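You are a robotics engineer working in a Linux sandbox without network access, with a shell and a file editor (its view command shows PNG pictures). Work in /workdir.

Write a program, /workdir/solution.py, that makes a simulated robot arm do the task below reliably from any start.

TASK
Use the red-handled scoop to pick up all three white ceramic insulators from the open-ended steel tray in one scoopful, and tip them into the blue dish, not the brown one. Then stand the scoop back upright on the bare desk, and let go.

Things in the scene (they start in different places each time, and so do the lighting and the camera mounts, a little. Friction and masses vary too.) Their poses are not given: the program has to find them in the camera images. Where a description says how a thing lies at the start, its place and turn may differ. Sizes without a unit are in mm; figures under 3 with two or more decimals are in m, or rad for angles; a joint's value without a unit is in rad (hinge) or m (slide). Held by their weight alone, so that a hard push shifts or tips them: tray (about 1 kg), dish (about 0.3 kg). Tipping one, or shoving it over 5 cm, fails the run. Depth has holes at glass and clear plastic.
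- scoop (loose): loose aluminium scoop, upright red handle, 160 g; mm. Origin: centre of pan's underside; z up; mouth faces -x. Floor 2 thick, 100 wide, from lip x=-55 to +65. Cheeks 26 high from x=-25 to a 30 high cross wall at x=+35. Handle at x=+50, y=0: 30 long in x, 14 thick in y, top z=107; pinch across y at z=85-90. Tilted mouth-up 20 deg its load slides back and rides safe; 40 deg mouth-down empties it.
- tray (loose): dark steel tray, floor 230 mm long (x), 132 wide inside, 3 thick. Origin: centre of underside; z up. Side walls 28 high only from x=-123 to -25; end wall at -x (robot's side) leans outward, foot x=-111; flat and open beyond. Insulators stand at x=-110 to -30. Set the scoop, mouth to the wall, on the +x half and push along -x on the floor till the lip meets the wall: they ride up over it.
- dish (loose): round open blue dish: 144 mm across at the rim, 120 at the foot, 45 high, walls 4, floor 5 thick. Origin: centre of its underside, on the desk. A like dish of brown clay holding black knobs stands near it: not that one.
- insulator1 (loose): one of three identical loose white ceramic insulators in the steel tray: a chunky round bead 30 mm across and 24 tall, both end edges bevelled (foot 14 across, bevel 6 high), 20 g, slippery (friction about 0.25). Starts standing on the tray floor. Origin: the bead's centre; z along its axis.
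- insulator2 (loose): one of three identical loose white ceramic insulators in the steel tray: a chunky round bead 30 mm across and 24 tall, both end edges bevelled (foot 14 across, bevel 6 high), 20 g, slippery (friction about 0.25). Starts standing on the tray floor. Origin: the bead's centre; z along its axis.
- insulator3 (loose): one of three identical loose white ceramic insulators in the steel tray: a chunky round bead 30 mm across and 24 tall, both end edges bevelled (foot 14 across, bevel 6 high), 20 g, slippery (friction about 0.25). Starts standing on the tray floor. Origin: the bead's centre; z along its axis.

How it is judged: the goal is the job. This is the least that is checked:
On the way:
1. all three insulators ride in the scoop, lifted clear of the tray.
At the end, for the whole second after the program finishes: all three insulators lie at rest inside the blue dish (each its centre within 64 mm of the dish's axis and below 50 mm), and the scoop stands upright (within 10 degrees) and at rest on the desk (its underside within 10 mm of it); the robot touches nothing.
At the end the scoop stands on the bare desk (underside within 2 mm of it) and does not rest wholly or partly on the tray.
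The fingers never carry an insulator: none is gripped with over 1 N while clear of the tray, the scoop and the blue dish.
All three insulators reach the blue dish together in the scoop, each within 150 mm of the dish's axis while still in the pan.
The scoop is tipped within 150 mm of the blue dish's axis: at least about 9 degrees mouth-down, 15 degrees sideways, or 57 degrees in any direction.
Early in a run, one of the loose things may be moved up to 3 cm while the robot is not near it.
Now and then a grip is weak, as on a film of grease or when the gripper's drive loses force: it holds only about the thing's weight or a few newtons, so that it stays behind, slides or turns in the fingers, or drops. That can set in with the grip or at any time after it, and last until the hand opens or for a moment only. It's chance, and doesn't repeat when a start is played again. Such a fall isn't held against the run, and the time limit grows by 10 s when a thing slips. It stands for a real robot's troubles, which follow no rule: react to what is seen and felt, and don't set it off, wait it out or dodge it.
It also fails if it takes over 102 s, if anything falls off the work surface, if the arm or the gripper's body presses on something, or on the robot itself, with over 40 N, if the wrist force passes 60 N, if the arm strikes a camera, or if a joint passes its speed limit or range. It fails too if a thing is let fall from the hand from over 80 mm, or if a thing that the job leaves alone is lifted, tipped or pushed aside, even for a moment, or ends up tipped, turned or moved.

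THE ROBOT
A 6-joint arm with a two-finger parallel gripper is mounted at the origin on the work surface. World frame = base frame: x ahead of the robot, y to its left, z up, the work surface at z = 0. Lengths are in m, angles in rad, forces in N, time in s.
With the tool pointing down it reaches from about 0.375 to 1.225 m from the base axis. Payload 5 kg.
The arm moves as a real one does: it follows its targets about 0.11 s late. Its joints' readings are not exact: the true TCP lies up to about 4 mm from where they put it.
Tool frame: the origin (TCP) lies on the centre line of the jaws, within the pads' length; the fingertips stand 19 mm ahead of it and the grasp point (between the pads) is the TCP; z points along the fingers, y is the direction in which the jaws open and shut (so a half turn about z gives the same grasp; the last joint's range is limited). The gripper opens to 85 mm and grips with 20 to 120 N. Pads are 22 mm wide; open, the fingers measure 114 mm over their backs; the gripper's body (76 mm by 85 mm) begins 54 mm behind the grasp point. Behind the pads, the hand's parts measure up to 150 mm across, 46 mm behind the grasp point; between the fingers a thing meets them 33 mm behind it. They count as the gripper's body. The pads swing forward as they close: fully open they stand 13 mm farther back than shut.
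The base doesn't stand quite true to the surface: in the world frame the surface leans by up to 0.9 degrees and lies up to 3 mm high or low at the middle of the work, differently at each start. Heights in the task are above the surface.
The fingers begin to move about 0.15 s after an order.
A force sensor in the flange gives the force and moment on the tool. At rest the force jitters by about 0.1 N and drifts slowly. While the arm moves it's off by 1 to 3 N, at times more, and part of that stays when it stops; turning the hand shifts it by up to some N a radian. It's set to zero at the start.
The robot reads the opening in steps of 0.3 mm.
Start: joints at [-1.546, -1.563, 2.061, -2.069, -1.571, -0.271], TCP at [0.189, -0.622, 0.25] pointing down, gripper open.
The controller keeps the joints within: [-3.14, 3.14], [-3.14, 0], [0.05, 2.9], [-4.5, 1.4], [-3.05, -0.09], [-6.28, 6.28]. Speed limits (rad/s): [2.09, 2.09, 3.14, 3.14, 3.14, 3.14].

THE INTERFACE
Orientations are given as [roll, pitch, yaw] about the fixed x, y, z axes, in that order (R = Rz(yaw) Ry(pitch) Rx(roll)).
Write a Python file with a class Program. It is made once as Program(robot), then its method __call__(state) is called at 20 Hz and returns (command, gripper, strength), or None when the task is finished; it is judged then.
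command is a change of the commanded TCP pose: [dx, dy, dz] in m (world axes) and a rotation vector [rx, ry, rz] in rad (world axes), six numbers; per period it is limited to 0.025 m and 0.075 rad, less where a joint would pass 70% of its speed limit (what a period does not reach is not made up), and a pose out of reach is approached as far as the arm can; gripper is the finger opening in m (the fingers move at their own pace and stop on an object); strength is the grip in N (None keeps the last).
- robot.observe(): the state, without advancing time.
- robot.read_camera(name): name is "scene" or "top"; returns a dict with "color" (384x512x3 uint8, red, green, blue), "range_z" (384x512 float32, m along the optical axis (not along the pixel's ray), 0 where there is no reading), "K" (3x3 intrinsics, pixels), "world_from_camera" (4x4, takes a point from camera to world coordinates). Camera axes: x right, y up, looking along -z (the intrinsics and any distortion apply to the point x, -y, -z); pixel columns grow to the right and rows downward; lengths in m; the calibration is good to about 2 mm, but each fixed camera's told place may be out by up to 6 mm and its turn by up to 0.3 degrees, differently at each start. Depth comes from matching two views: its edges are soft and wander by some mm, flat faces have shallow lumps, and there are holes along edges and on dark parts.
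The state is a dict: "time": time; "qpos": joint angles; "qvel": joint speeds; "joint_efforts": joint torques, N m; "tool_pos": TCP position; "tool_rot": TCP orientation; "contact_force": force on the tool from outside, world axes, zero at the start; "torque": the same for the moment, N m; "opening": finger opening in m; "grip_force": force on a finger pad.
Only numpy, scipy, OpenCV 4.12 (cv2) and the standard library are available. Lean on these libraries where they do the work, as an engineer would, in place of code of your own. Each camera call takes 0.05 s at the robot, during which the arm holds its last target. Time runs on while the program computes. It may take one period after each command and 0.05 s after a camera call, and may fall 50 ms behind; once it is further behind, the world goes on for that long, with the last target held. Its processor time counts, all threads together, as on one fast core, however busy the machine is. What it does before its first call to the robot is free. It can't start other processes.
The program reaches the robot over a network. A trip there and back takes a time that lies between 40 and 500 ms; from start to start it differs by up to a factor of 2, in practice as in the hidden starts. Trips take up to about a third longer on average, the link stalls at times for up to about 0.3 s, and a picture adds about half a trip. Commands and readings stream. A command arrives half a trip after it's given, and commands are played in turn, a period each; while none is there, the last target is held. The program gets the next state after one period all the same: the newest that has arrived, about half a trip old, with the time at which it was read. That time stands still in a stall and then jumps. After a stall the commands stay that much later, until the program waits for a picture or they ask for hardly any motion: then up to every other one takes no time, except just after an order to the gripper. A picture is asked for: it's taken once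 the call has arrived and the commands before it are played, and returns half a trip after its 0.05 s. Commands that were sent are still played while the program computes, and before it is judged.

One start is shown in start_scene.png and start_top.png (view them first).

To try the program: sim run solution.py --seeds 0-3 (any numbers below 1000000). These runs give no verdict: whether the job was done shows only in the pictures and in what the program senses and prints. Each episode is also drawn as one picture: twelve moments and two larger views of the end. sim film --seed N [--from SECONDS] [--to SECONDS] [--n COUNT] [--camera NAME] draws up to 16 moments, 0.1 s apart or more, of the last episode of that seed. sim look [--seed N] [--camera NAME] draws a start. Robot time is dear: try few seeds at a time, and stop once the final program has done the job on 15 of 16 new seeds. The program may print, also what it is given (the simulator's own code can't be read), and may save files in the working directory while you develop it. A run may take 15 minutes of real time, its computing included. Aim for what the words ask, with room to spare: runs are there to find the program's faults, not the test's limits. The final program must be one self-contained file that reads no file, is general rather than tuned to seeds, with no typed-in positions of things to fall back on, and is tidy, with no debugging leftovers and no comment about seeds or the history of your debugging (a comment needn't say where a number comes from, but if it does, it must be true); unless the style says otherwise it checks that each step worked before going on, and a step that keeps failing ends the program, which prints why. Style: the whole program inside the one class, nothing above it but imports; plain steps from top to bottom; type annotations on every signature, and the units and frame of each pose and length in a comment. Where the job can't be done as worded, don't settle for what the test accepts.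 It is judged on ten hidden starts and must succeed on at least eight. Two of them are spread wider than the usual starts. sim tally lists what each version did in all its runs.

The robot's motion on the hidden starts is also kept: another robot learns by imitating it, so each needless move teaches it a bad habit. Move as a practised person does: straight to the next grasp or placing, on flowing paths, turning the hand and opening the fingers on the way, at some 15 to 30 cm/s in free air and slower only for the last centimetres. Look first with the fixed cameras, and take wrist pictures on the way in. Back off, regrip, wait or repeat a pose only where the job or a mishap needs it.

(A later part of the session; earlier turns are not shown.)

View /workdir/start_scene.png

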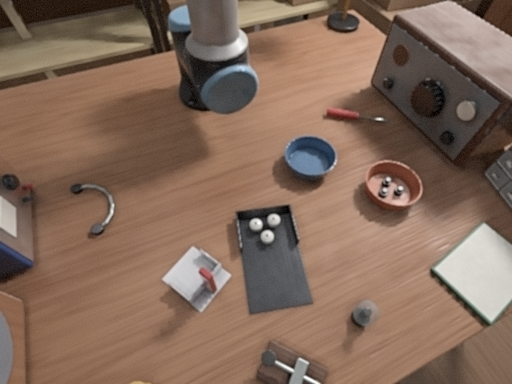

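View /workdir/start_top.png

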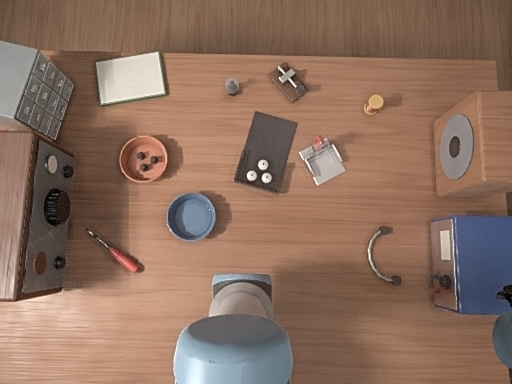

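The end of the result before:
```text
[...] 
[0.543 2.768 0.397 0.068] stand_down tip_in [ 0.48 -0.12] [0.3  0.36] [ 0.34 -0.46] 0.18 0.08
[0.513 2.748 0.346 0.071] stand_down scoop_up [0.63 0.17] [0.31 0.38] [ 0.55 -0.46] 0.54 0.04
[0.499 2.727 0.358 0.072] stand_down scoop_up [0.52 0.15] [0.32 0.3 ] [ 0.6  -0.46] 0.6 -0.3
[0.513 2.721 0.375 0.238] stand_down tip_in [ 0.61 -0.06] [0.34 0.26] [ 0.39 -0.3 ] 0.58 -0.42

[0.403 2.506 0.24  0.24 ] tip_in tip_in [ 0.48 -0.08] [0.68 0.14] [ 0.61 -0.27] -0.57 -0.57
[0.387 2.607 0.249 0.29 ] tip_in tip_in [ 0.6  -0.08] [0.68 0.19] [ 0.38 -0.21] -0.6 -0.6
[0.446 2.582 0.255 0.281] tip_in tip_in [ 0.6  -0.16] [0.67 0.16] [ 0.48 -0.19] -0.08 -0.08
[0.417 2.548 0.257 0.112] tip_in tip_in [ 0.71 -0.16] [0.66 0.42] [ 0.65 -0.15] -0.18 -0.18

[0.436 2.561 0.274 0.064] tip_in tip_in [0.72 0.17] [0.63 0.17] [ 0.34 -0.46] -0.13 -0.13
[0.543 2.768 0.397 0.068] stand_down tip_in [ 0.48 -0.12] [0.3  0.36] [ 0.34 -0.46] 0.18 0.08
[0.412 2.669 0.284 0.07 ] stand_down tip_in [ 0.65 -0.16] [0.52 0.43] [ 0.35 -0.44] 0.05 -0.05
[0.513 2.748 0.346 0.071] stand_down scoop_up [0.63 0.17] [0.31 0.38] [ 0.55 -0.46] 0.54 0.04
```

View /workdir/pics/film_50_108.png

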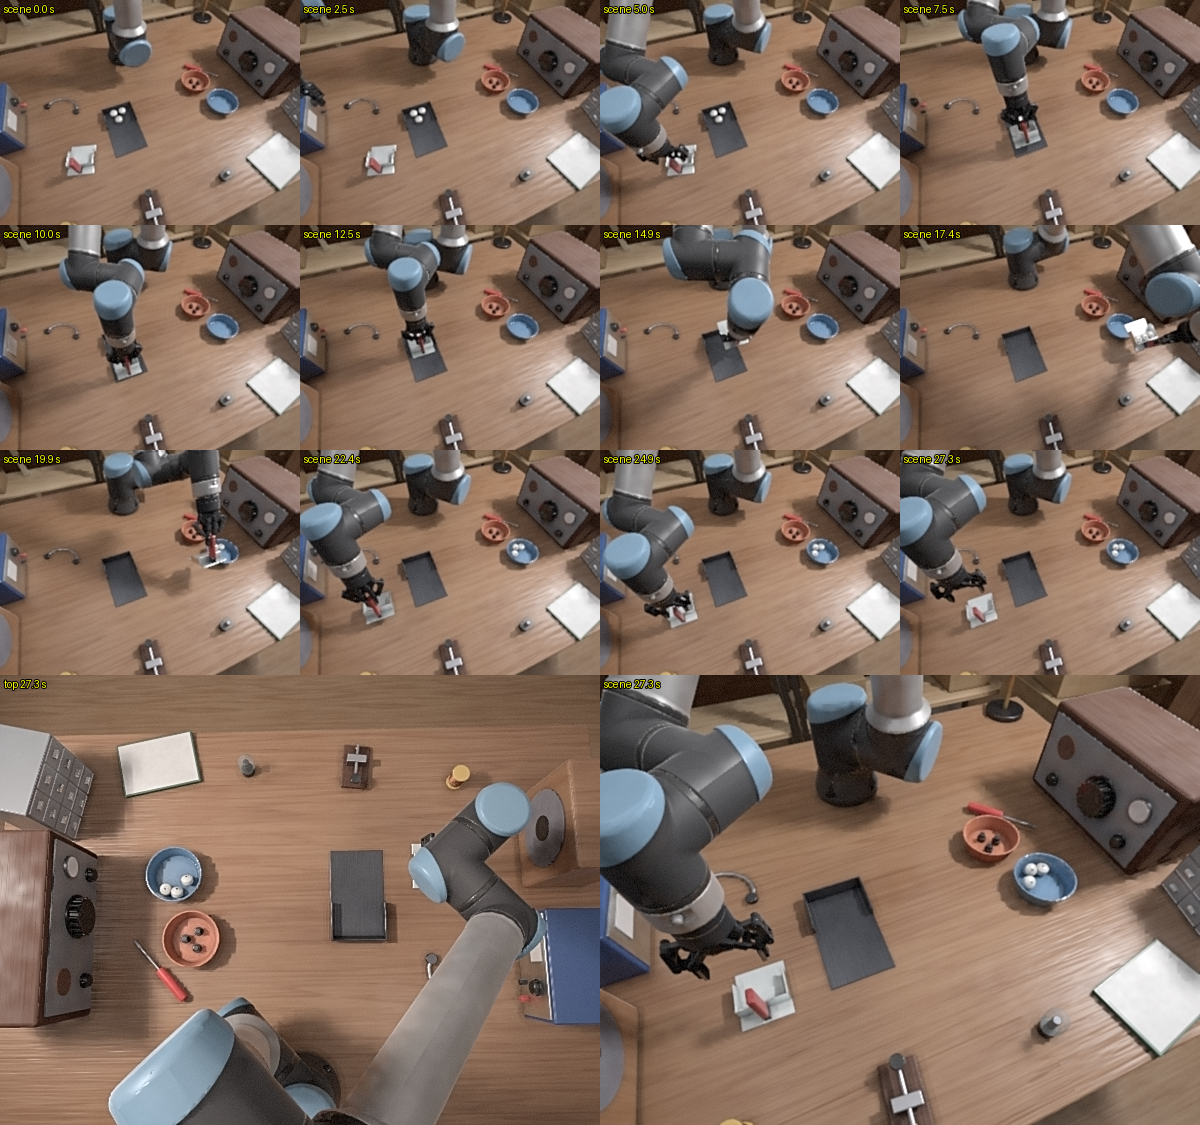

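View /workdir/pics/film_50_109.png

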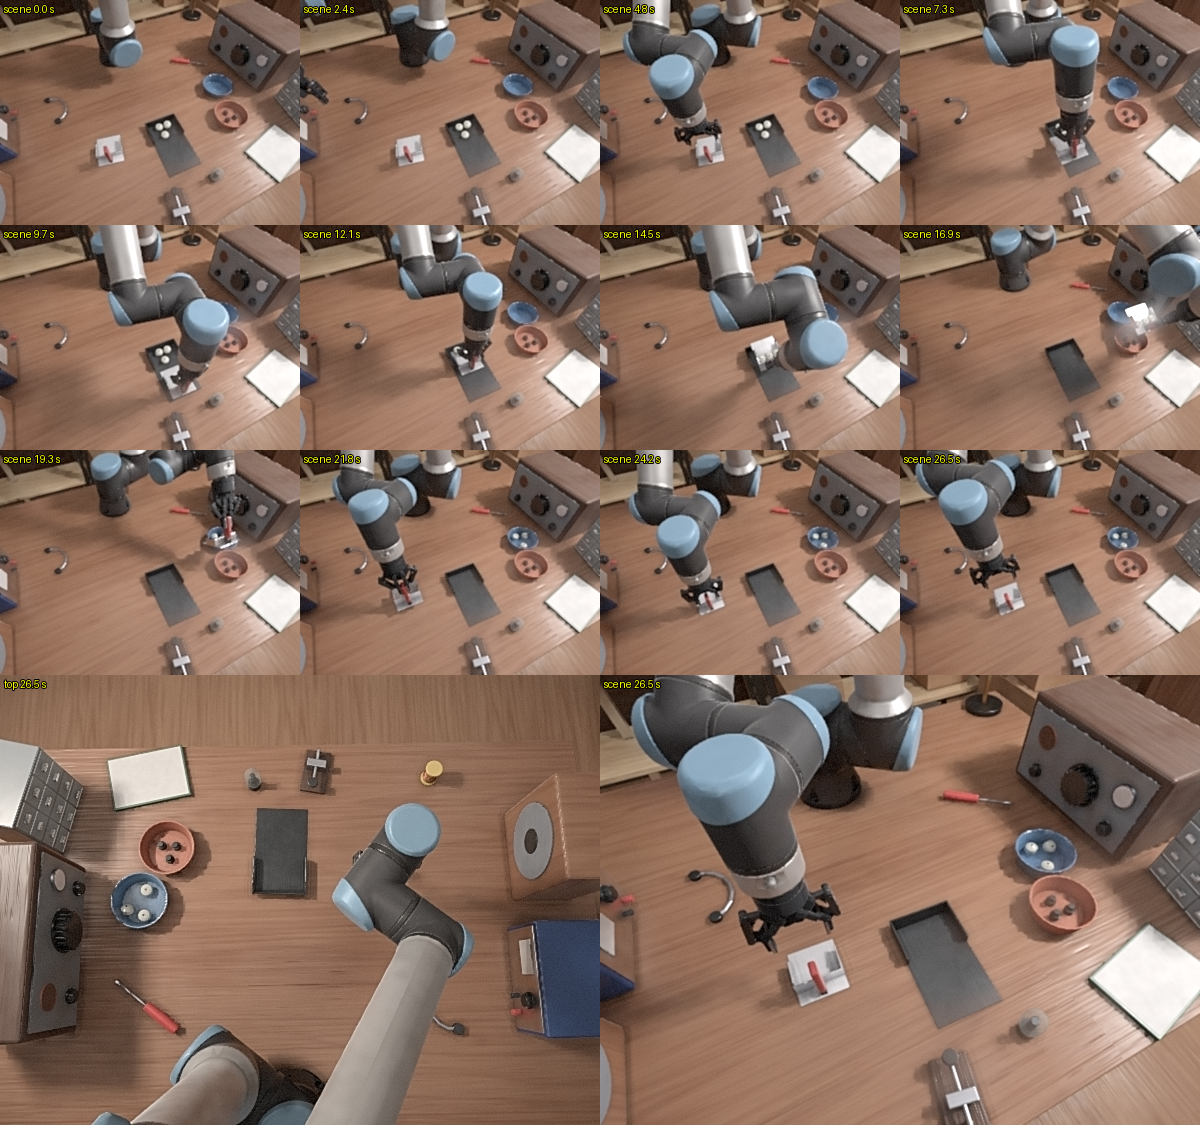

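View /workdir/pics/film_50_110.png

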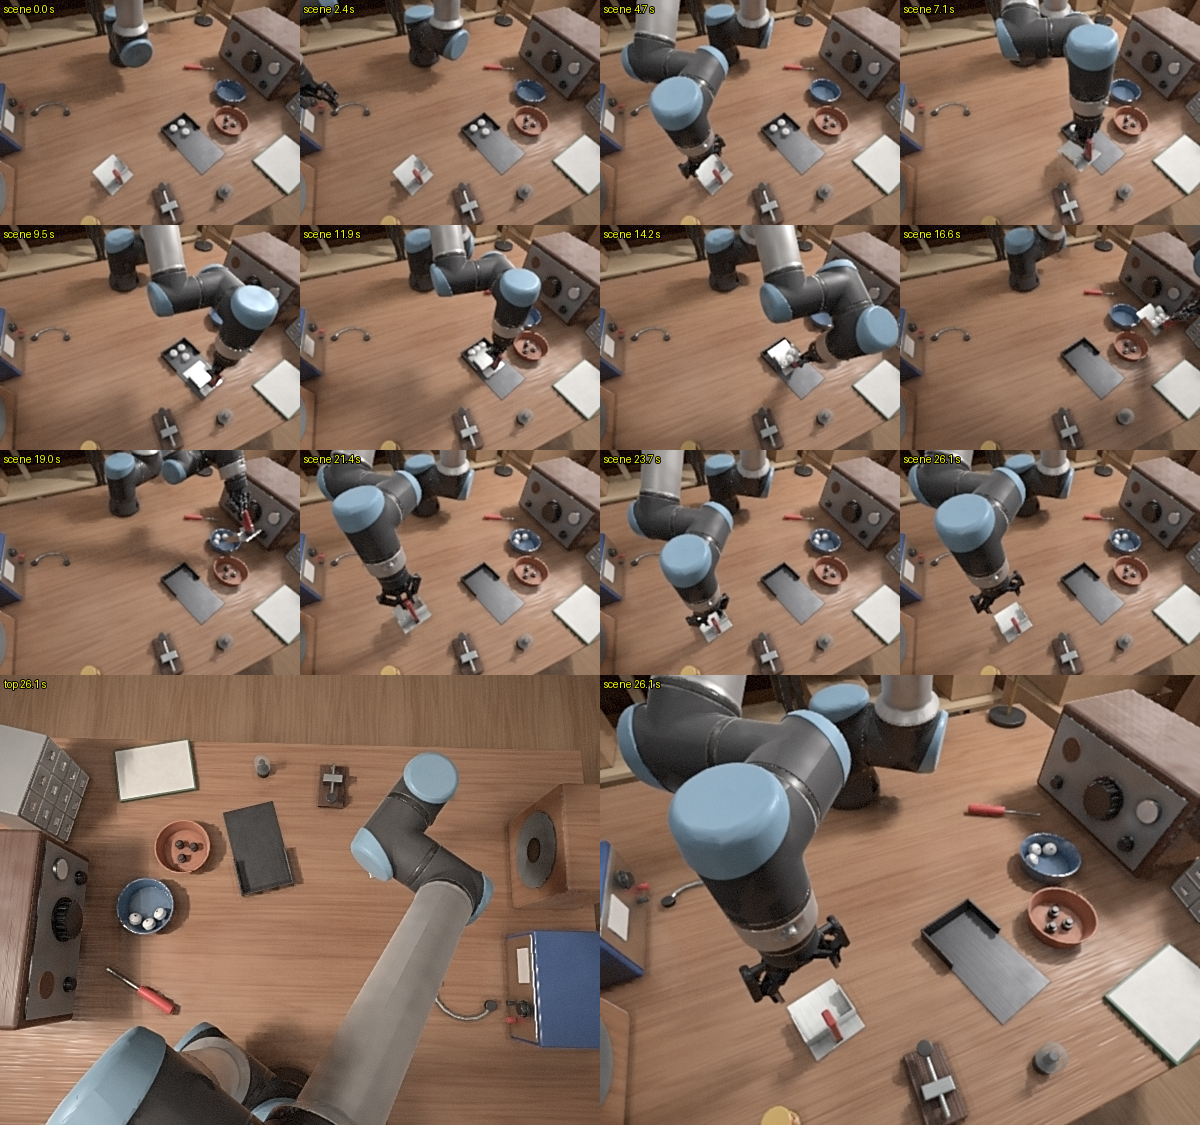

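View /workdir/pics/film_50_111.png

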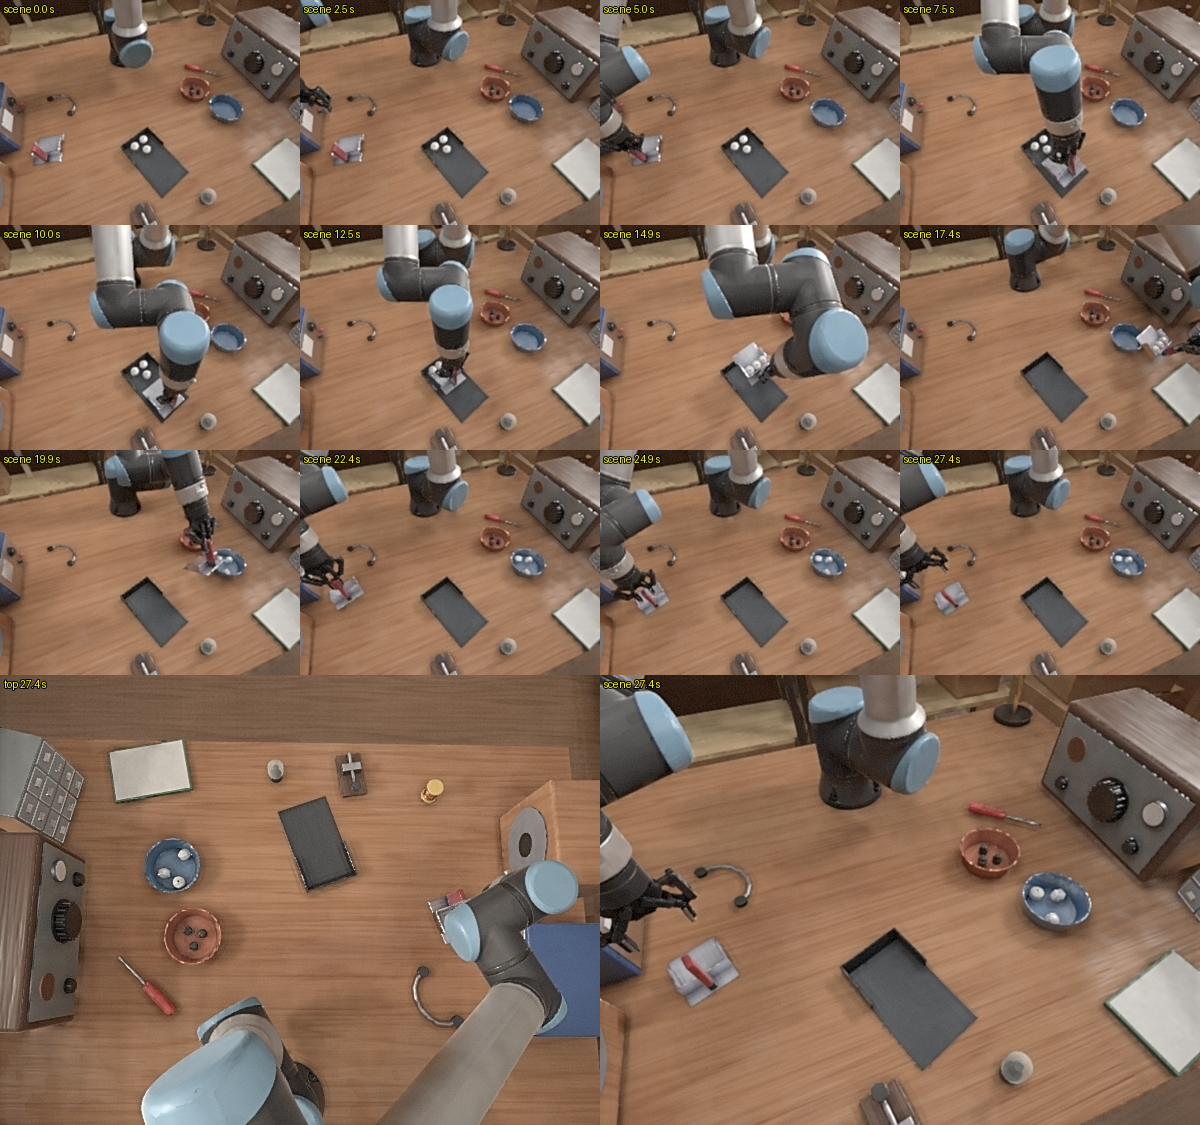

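```bash
cd /workdir && sim run solution.py --seeds 112-115
```

```text
seed 112: ran (24.34 s, 0.48 s of it while the program computed)
  peaks (forces smoothed over 0.04 s; joint_speed as a share of its limit): {'wrist_N': 8.96, 'joint_speed': 0.48}
  printed:
    Done.
seed 113: ran (25.2 s, 0.72 s of it while the program computed)
  peaks (forces smoothed over 0.04 s; joint_speed as a share of its limit): {'wrist_N': 7.86, 'joint_speed': 0.38}
  printed:
    Done.
seed 114: ran (24.84 s, 0.53 s of it while the program computed)
  peaks (forces smoothed over 0.04 s; joint_speed as a share of its limit): {'wrist_N': 8.77, 'joint_speed': 0.43}
  printed:
    Done.
seed 115: ran (25.22 s, 0.52 s of it while the program computed)
  peaks (forces smoothed over 0.04 s; joint_speed as a share of its limit): {'wrist_N': 8.63, 'joint_speed': 0.43}
  printed:
    Done.
seed 112 drawn, picture: /workdir/pics/film_54_112.png
seed 113 drawn, picture: /workdir/pics/film_54_113.png
seed 114 drawn, picture: /workdir/pics/film_54_114.png
seed 115 drawn, picture: /workdir/pics/film_54_115.png
4 run
```

View /workdir/pics/film_54_112.png

View /workdir/pics/film_54_113.png

View /workdir/pics/film_54_114.png

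View /workdir/pics/film_54_115.png

```bash
cd /workdir && sim tally; md5sum solution.py; python3 - <<'E'
import ast
t=ast.parse(open('solution.py').read())
print([type(n).__name__ for n in t.body])
for n in ast.walk(t):
    if isinstance(n,ast.FunctionDef):
        if n.returns is None or any(a.annotation is None for a in n.args.args if a.arg!='self'): print('unannotated',n.name)
E
grep -n -i -E "seed|debug|open\(|todo" solution.py
```

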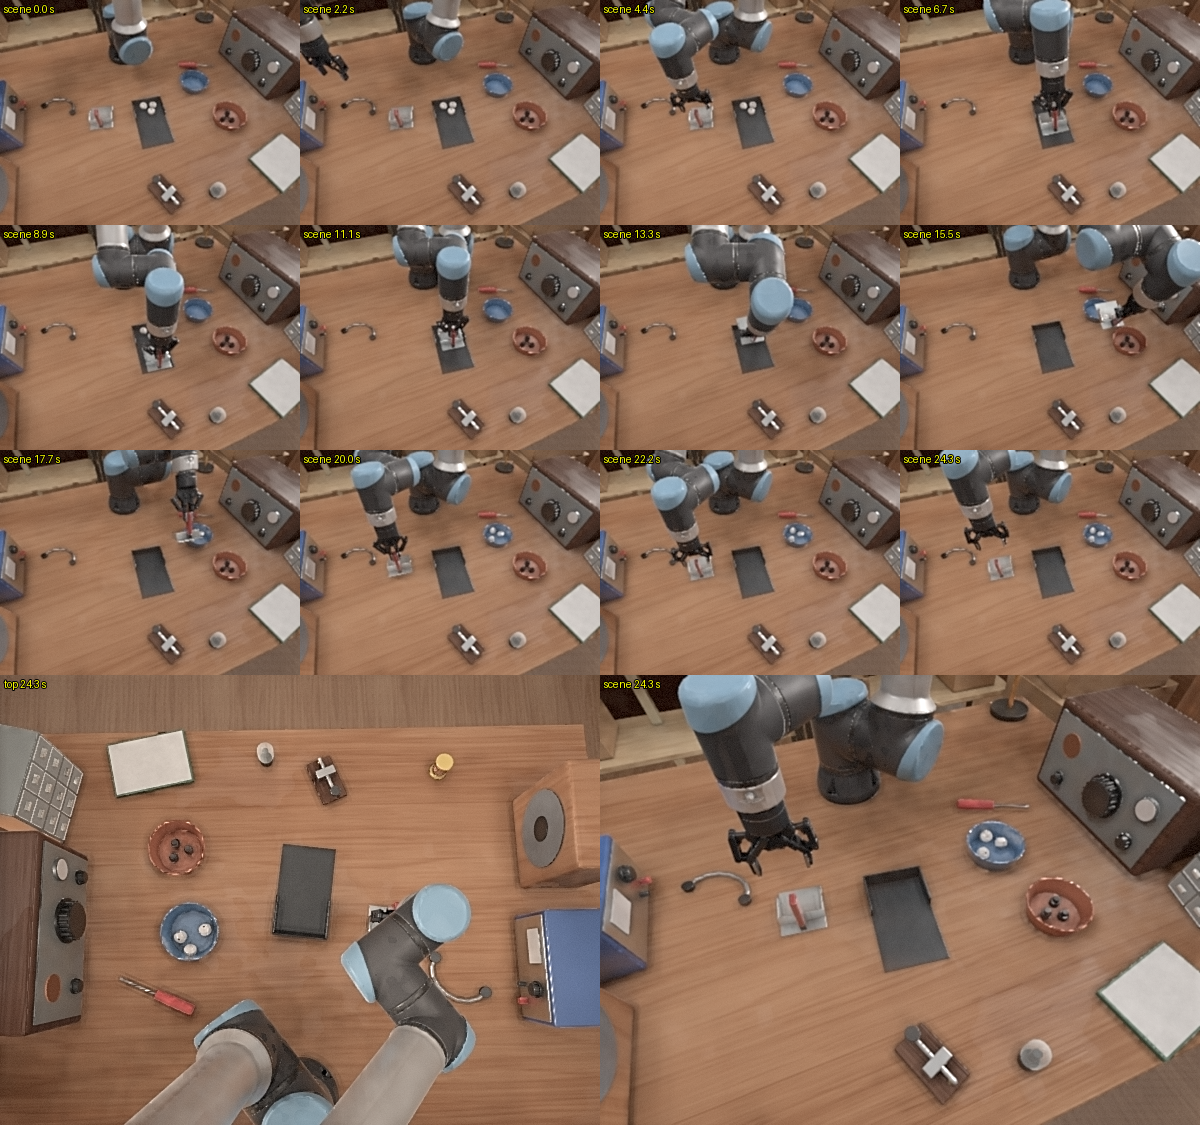

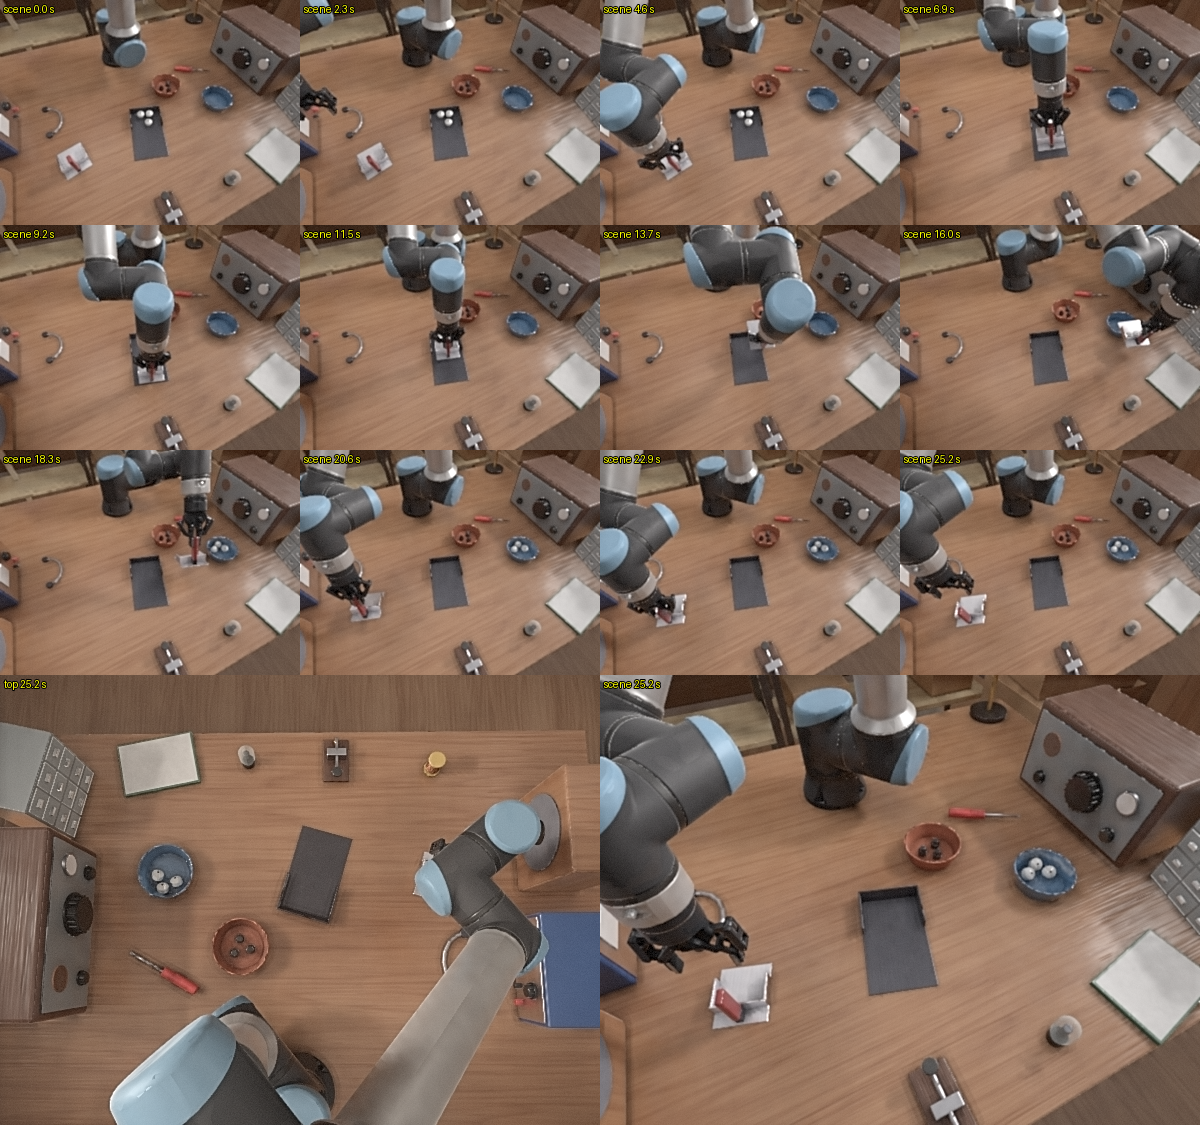

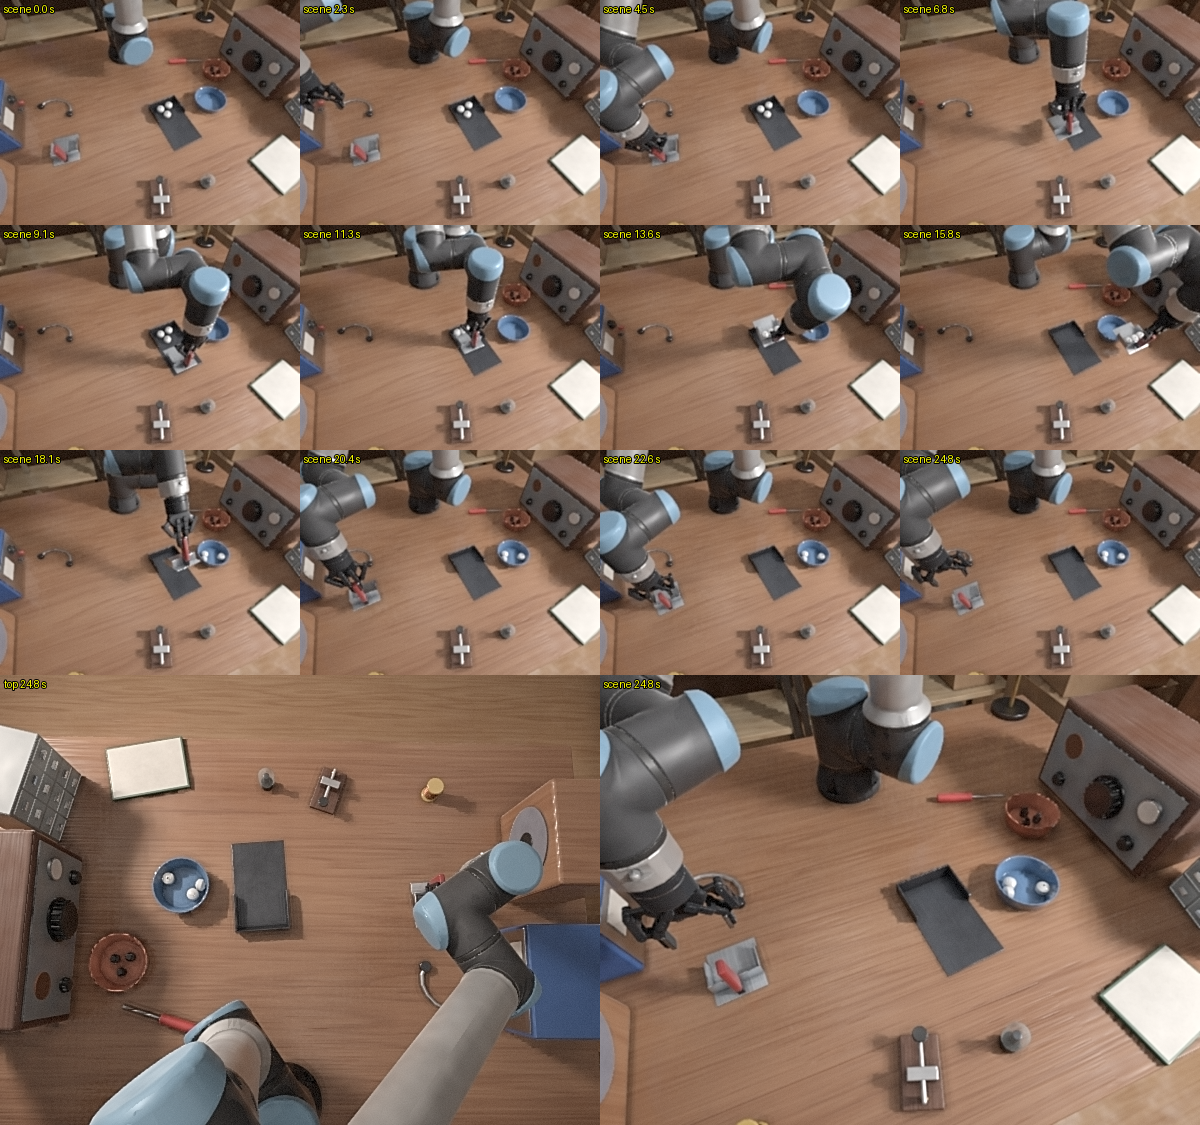

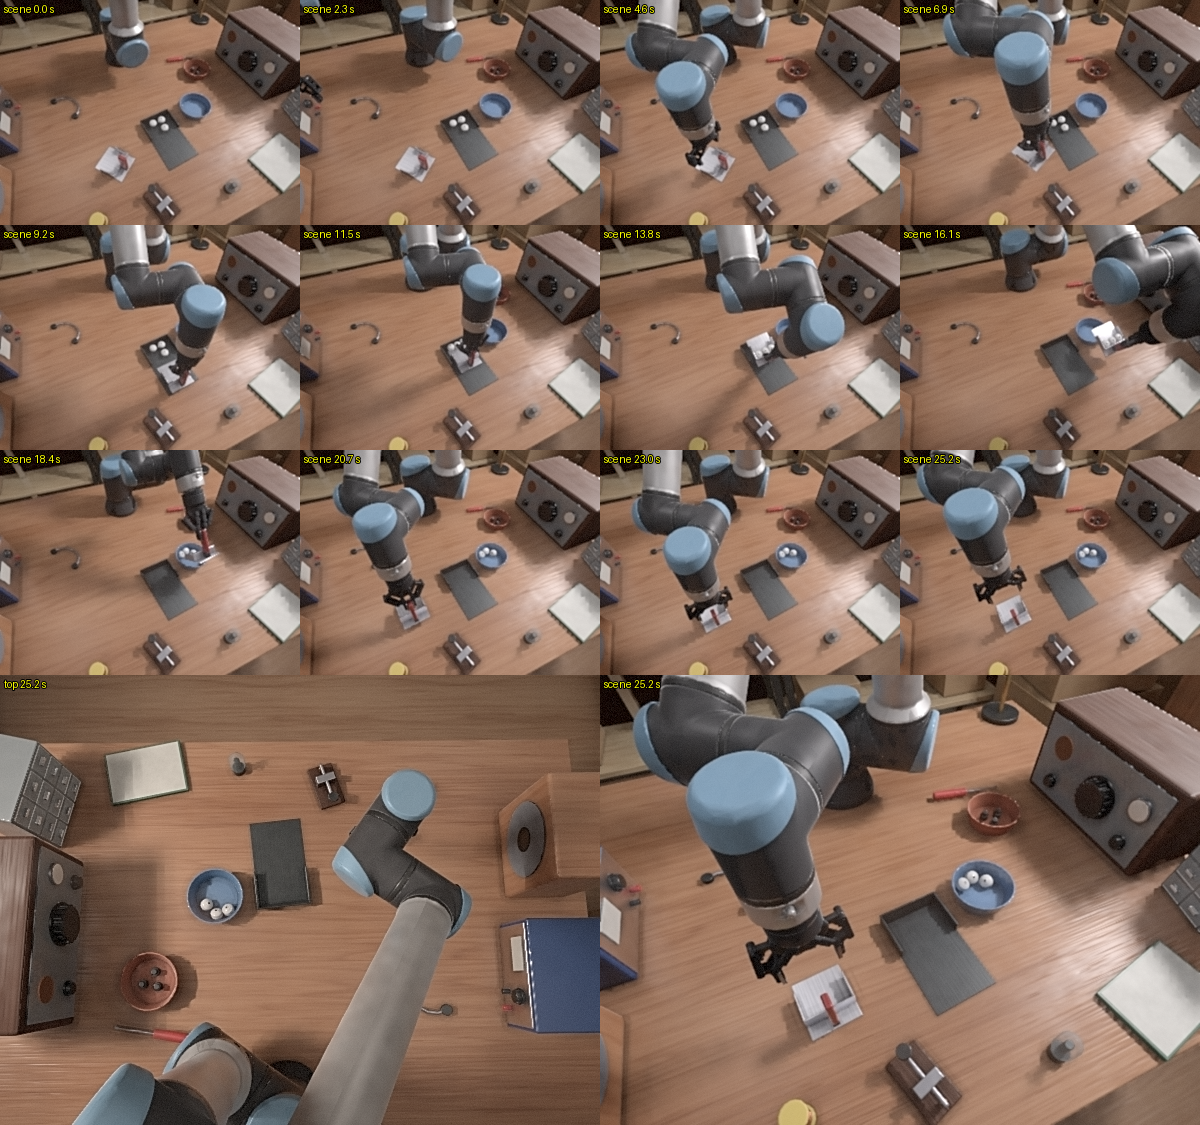

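```text
versions 1-2: 17 runs
version 3, ex.py: 1 runs, on seeds 2; peak wrist force 14 N, highest fall 22 mm, largest shift of a thing to be left alone 0 mm
version 4, dev.py: 4 runs, on seeds 3-6; peak wrist force 21 N, highest fall 28 mm, largest shift of a thing to be left alone 8 mm
version 5, ex.py: 2 runs, on seeds 7-8; peak wrist force 54 N, highest fall 0 mm, largest shift of a thing to be left alone 0 mm
version 6, dev.py: 4 runs, on seeds 3-6; peak wrist force 23 N, highest fall 36 mm, largest shift of a thing to be left alone 2 mm
version 7, dev.py: 4 runs, on seeds 9-12; peak wrist force 29 N, highest fall 38 mm, largest shift of a thing to be left alone 2 mm
version 8, dev20.py: 1 runs, on seeds 20; peak wrist force 8 N, highest fall 38 mm, largest shift of a thing to be left alone 2 mm
version 9, dev21.py: 1 runs, on seeds 21; peak wrist force 7 N, highest fall 25 mm, largest shift of a thing to be left alone 2 mm
version 10, dev22.py: 1 runs, on seeds 22; peak wrist force 6 N, highest fall 56 mm, largest shift of a thing to be left alone 2 mm
version 11, dev23.py: 1 runs, on seeds 23; peak wrist force 7 N, highest fall 15 mm, largest shift of a thing to be left alone 2 mm
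version 12, dev24.py: 1 runs, on seeds 24; peak wrist force 9 N, highest fall 40 mm, largest shift of a thing to be left alone 2 mm
version 13, dev23.py: 1 runs, on seeds 23; peak wrist force 11 N, highest fall 26 mm, largest shift of a thing to be left alone 2 mm
version 14, solution.py as it stands: 16 runs, on seeds 100-115; peak wrist force 10 N, highest fall 38 mm, largest shift of a thing to be left alone 3 mm
cdff3186da3a03b8b557f7da8b26cb6b  solution.py
['ImportFrom', 'ImportFrom', 'ImportFrom', 'ImportFrom', 'Import', 'Import', 'ImportFrom', 'ImportFrom', 'ImportFrom', 'ImportFrom', 'ImportFrom', 'ClassDef']
```

```bash
cd /workdir && cat ex.py | head -80; sim --help 2>&1 | head -30
```

```bash
cd /workdir && for s in 100 101 102 103 104 105 106 107 108 109 110 111 112 113 114 115; do sim film --seed $s --n 2 --camera top; done; python3 -c "
import cv2,glob
print([ (f,cv2.imread(f).shape) for f in sorted(glob.glob('pics/part_*_10[01].png'))])"
```

```text
from collections import deque
from collections.abc import Callable, Generator, Iterator, Sequence
from types import SimpleNamespace
from typing import Any

import cv2
import numpy as np
from scipy.ndimage import convolve1d, distance_transform_edt
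from scipy.optimize import differential_evolution, linear_sum_assignment
from scipy.spatial import KDTree
from scipy.spatial.distance import cdist
from scipy.spatial.transform import Rotation


class Program:
    """Scoop three insulators out of the tray, tip them into the blue dish, stand the scoop down.

    Lengths are in m, angles in rad, forces in N and times in s, unless a comment says otherwise.
    A pose is a 4x4 matrix, in the desk frame unless a comment says otherwise. The desk frame is
    the world frame levelled so that the desk is z = 0. The frames of scoop, tray and dish are the
    task's. A positive pitch of the scoop is mouth-up.
    """

    class Mishap(Exception):
        """A step did not work and is to be tried again."""

    PERIOD = 0.05        # s between commands
    TRIES = 5            # attempts at the job
    OPEN = 0.055         # m between the fingers when they go round the handle
    STRENGTH = 30.0      # N; light enough that the scoop gives way if it is knocked
    FAST = 0.28          # m/s in free air
    CRUISE = 0.065       # m, the pan's height above the desk in transit: clears the dishes
    GAP = 0.004          # m short of a surface, from where it is felt for
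    TRAY_FLOOR = 0.003   # m above the desk
    TRAY_WALL = -0.111   # m, x of the end wall's foot in the tray frame
    DIG = -0.035         # rad, pitch that keeps the lip on the tray floor
    CARRY = 0.35         # rad, pitch at which the load rides safe
    POUR = -0.73         # rad, pitch that empties the pan

    def __init__(self, robot: Any) -> None:
        self.robot = robot
        self.steps = self.run()
        self.state: dict[str, Any] = {}
        self.opening = self.OPEN                      # m, the order to the fingers
        self.holding = self.loaded = self.poured = False
        self.weak_ticks = 0                           # periods for which the grip has been weak
        self.cameras: dict[str, np.ndarray] = {}      # each camera's pose

        # Poses in the scoop frame: the pinch point, the TCP as it should hold the scoop and as
        # it does; and the scoop's pose in a frame at the middle of its lip.
        self.pinch = self.pose(x=0.05, z=0.087)
        self.proper_grip = self.pinch @ self.pose(roll=np.pi)
        self.grip = self.proper_grip
        self.from_lip = self.pose(x=0.055)

        # Outlines, each in its thing's frame; the arguments of edge() are in mm.
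        edge = self.edge
        self.scoop_outline = np.vstack(
            [edge((-55, -44, 1), (-55, 44, 1), (-1, 0), 10), edge((65, -44, 1), (65, 44, 1), (1, 0), 10)]
            + [edge((-51, 50 * s, 1), (-33, 50 * s, 1), (0, s), 3) for s in (-1, 1)]
            + [edge((-18, 50 * s, 0), (28, 50 * s, 0), (0, s), 5, rise=(0, 0, 26)) for s in (-1, 1)]
            + [edge((45, 50 * s, 1), (61, 50 * s, 1), (0, s), 3) for s in (-1, 1)])
        self.tray_outline = np.vstack(
            [edge((115, -62, 2), (115, 62, 2), (1, 0), 12),
             edge((-115, -60, 0), (-115, 60, 0), (-1, 0), 12, rise=(-9, 0, 28))]
            + [edge((-5, 70 * s, 2), (108, 70 * s, 2), (0, s), 10) for s in (-1, 1)]
            + [edge((-108, 70 * s, 0), (-35, 70 * s, 0), (0, s), 6, rise=(0, 0, 28)) for s in (-1, 1)])
        turn = np.linspace(0, 2 * np.pi, 36, endpoint=False)
        outward = np.c_[np.cos(turn), np.sin(turn), 0 * turn]
        self.dish_outline = np.stack([0.060 * outward, 0.072 * outward + (0, 0, 0.045), outward], axis=1)

        # Points (m, scoop frame) inside the handle and on the open parts of the pan's floor.
        self.handle_points = self.lattice((0.039, 0.061), (-0.003, 0.003), (0.03, 0.045, 0.06, 0.08, 0.10))
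        self.pan_points = np.vstack([
            self.lattice((-0.049, -0.035, -0.02, -0.005), np.linspace(-0.036, 0.036, 5), (0.002,)),
            self.lattice((0.052, 0.060), (-0.043, -0.028, 0.028, 0.043), (0.002,))])

        # The desk map's cells (m, desk frame), over the arm's reach ahead of it.
        self.cell = 0.0025
        self.xs, self.ys = np.arange(0.15, 1.0, self.cell), np.arange(-0.7, 0.7, self.cell)
usage: sim [-h] {run,look,film,tally} ...

positional arguments:
  {run,look,film,tally}

options:
  -h, --help            show this help message and exit
```

```text
picture: /workdir/pics/part_2_100.png
picture: /workdir/pics/part_3_101.png
picture: /workdir/pics/part_4_102.png
picture: /workdir/pics/part_5_103.png
picture: /workdir/pics/part_6_104.png
picture: /workdir/pics/part_7_105.png
picture: /workdir/pics/part_8_106.png
picture: /workdir/pics/part_9_107.png
picture: /workdir/pics/part_10_108.png
picture: /workdir/pics/part_11_109.png
picture: /workdir/pics/part_12_110.png
picture: /workdir/pics/part_13_111.png
picture: /workdir/pics/part_14_112.png
picture: /workdir/pics/part_15_113.png
picture: /workdir/pics/part_16_114.png
picture: /workdir/pics/part_17_115.png
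[('pics/part_2_100.png', (450, 1200, 3)), ('pics/part_3_101.png', (450, 1200, 3))]
```

```bash
cd /workdir && python3 - <<'E'
import cv2,numpy as np
ims=[]
for i,s in enumerate(range(100,116)):
    im=cv2.imread(f'pics/part_{i+2}_{s}.png').astype(np.float32);a,b=im[:,:600],im[:,600:]
    d=cv2.GaussianBlur((b-a).mean(2),(0,0),.8)
    o=np.clip(128+4*d,0,255)[40:380,60:460].astype(np.uint8)
    ims.append(cv2.putText(o.copy(),str(s),(3,15),0,.55,0,2))
cv2.imwrite('v.png',np.vstack([np.hstack(ims[i:i+4]) for i in range(0,16,4)]))
E
tail -60 ex.py
```

View /workdir/v.png

```text
        return [view.points[labels == i] for i in range(1, count) if stats[i, cv2.CC_STAT_AREA] >= least]

    @staticmethod
    def without(channel: np.ndarray, hidden: np.ndarray) -> np.ndarray:
        """`channel` with NaN on and next to the hidden pixels."""
        return np.where(cv2.dilate(hidden.astype(np.uint8), np.ones((5, 5), np.uint8)), np.float32("nan"), channel)

    # ---------------------------------------------------------------- poses

    @staticmethod
    def pose(x: float = 0.0, y: float = 0.0, z: float = 0.0,
             yaw: float = 0.0, pitch: float = 0.0, roll: float = 0.0) -> np.ndarray:
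        """The pose with this place (m) and turn (rad)."""
        pose = np.eye(4)
        pose[:3, :3], pose[:3, 3] = Rotation.from_euler("ZYX", (yaw, pitch, roll)).as_matrix(), (x, y, z)
        return pose

    @staticmethod
    def coordinates(pose: np.ndarray) -> np.ndarray:
        """A pose's x, y, z (m) and yaw, pitch, roll (rad)."""
        return np.r_[pose[:3, 3], Rotation.from_matrix(pose[:3, :3]).as_euler("ZYX")]

    def lip_at(self, frame: np.ndarray, x: float, y: float, z: float, pitch: float) -> np.ndarray:
        """The scoop's pose with the middle of its lip at x, y, z (m) in `frame`, its mouth facing -x."""
        return frame @ self.pose(x, y, z, pitch=pitch) @ self.from_lip

    def raised(self, pose: np.ndarray, height: float) -> np.ndarray:
        """`pose` moved straight up or down to `height` m above the desk."""
        return self.pose(z=height - pose[2, 3]) @ pose

    @staticmethod
    def distance(a: np.ndarray, b: np.ndarray) -> float:
        """How far apart (m) the origins of two poses are."""
        return float(np.linalg.norm(a[:3, 3] - b[:3, 3]))

    @staticmethod
    def apply(pose: np.ndarray, points: np.ndarray) -> np.ndarray:
        """Points (m) taken from the frame of `pose` to the frame it is given in."""
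        return points @ pose[:3, :3].T + pose[:3, 3]

    @staticmethod
    def lattice(xs: Sequence[float], ys: Sequence[float], zs: Sequence[float]) -> np.ndarray:
        """All points with these coordinates, one to a row."""
        return np.stack(np.meshgrid(xs, ys, zs, indexing="ij"), axis=-1).reshape(-1, 3)
Base=Program
class Program(Base):
    def run(self):
        self.survey()
        yield from self.pick_up()
        self.holding=False
        for st in (20.,30.):
            self.STRENGTH=st
            yield from self.wait(lambda:False,.6)
            t0=self.target;out=[]
            for i in range(45):
                yield self.command(self.pose(z=-.00015)@self.target)
                f=self.state['contact_force'][2];out.append(round(f))
                if f>42: break
            print(st,self.state['grip_force'],out)
            yield from self.move([self.pose(z=.004)@self.held()],.05)
```

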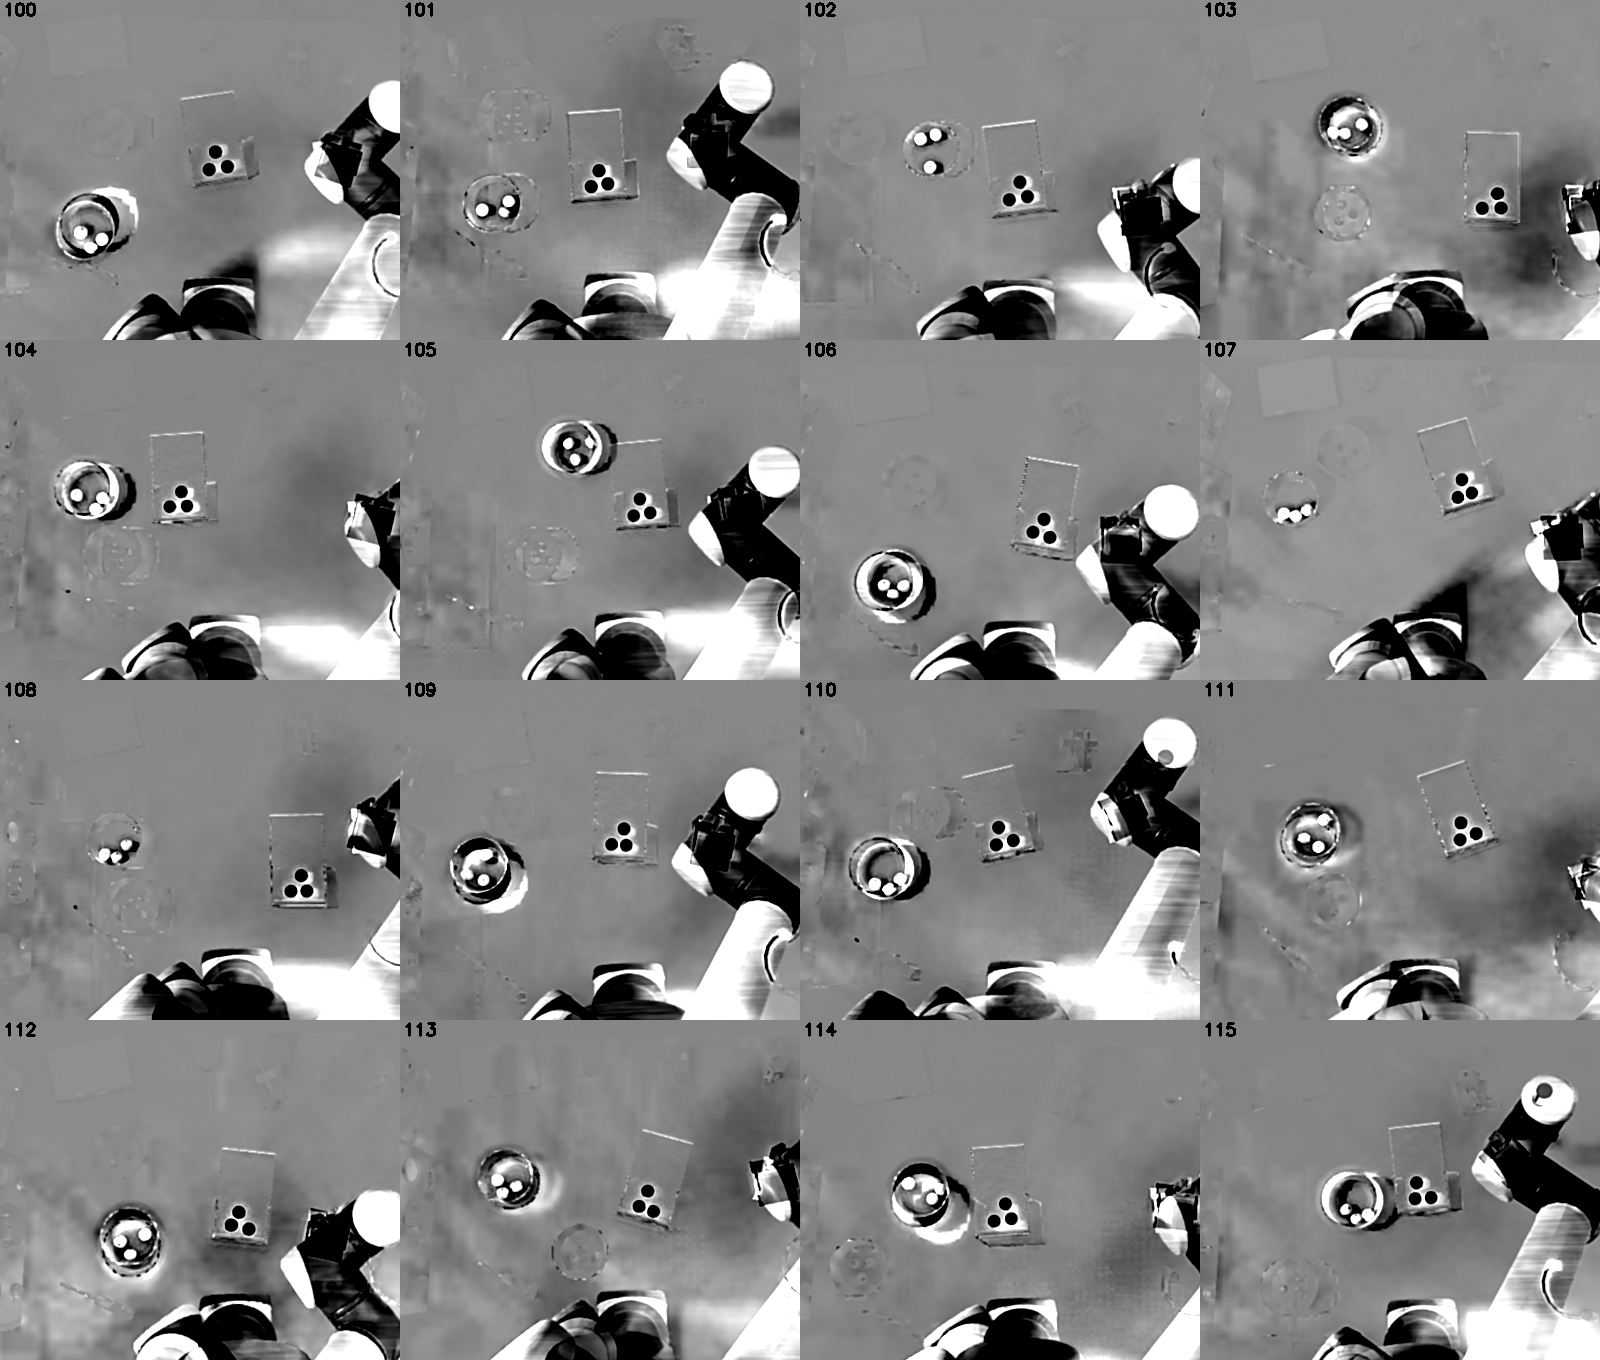

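```bash
cd /workdir && for s in 100 103 104 105 106 109 110 111 112 113 114 115; do sim film --seed $s --n 16 --camera top | sed 's/picture: //'; done > parts.txt; python3 - <<'E'
import cv2,numpy as np
from scipy.optimize import least_squares
rows=[]
for f in open('parts.txt').read().split():
    im=cv2.imread(f);H,W=im.shape[:2];h,w=H//4,W//4
    fr=[im[i*h:(i+1)*h,j*w:(j+1)*w] for i in range(4) for j in range(4)]
    a=fr[-1].astype(int);m=((a[...,0]-a[...,2])>15).astype(np.uint8);m[:,int(w*.5):]=0;m[int(h*.72):]=0;m[:int(h*.2)]=0;m[:,:int(w*.15)]=0
    n,l,st,c=cv2.connectedComponentsWithStats(cv2.morphologyEx(m,cv2.MORPH_CLOSE,np.ones((5,5))));k=1+st[1:,4].argmax();x,y=c[k].astype(int)
    r=[]
    for q in fr:
        t=cv2.resize(q[y-24:y+24,x-24:x+24],None,fx=2,fy=2,interpolation=cv2.INTER_CUBIC);t[48,::3]=t[::3,48]=(0,255,255);r.append(t)
    rows.append(cv2.putText(np.hstack(r),f[-7:-4],(2,12),0,.45,(255,255,255),1))
cv2.imwrite('v.png',np.vstack(rows))
E
```

View /workdir/v.png

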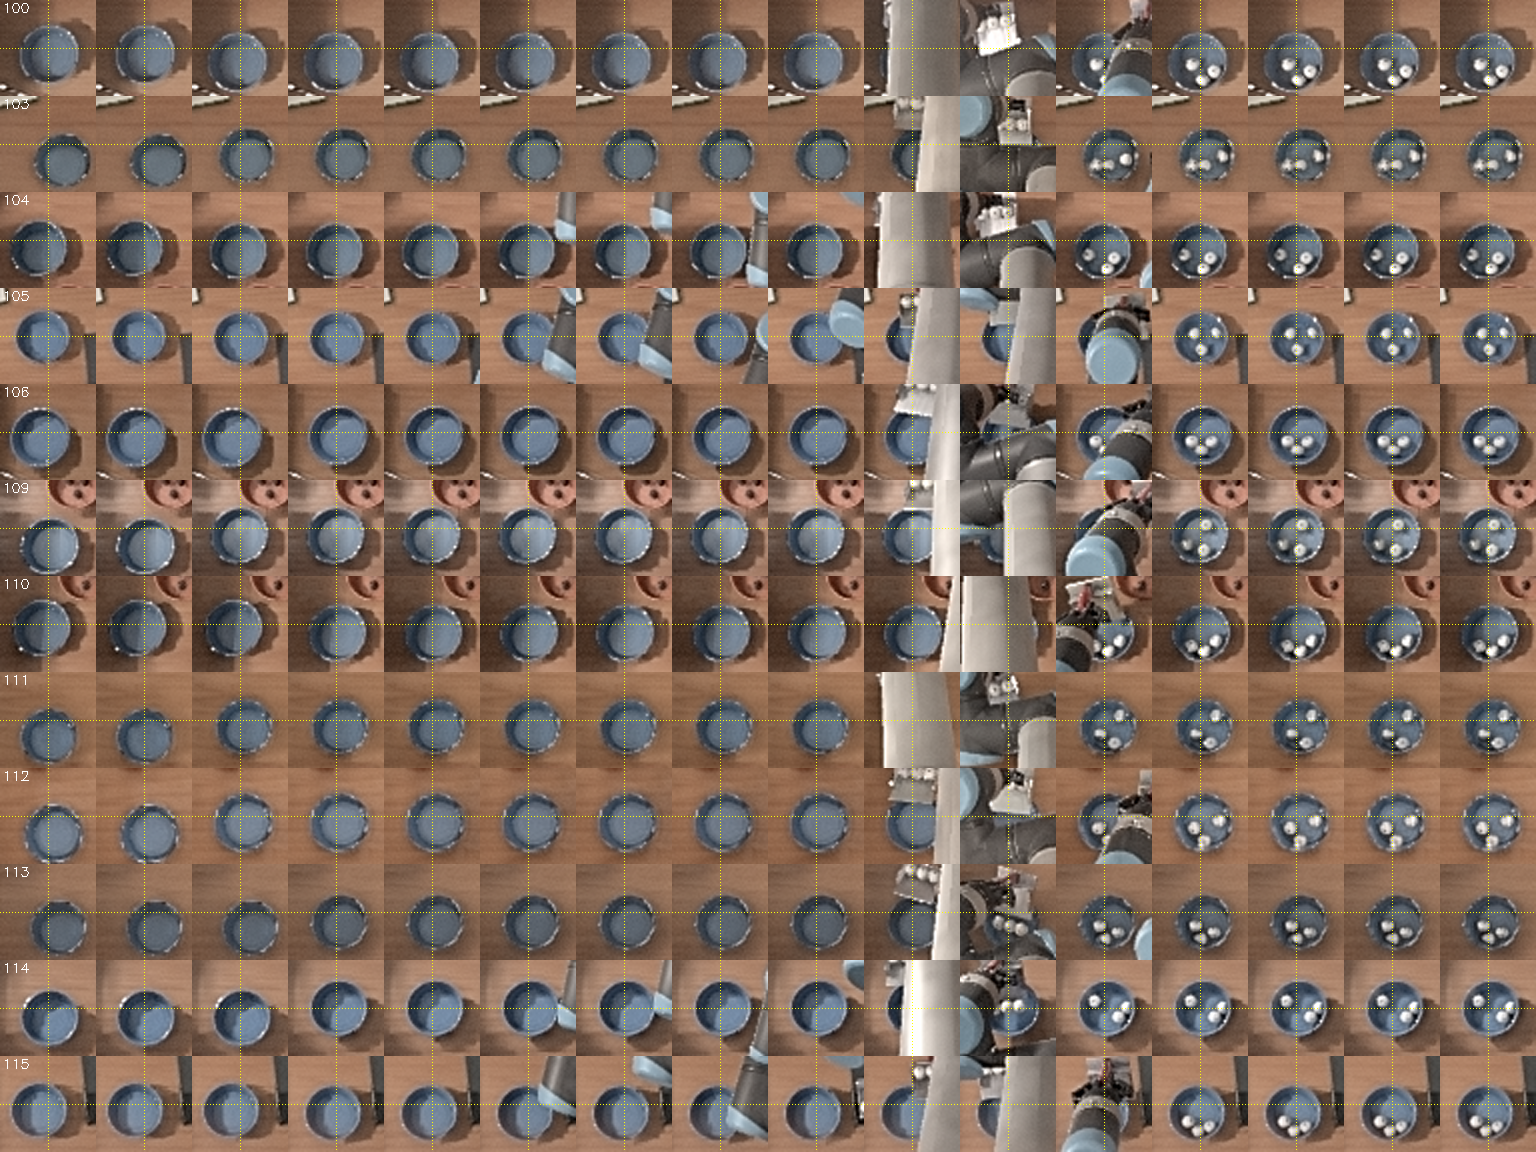

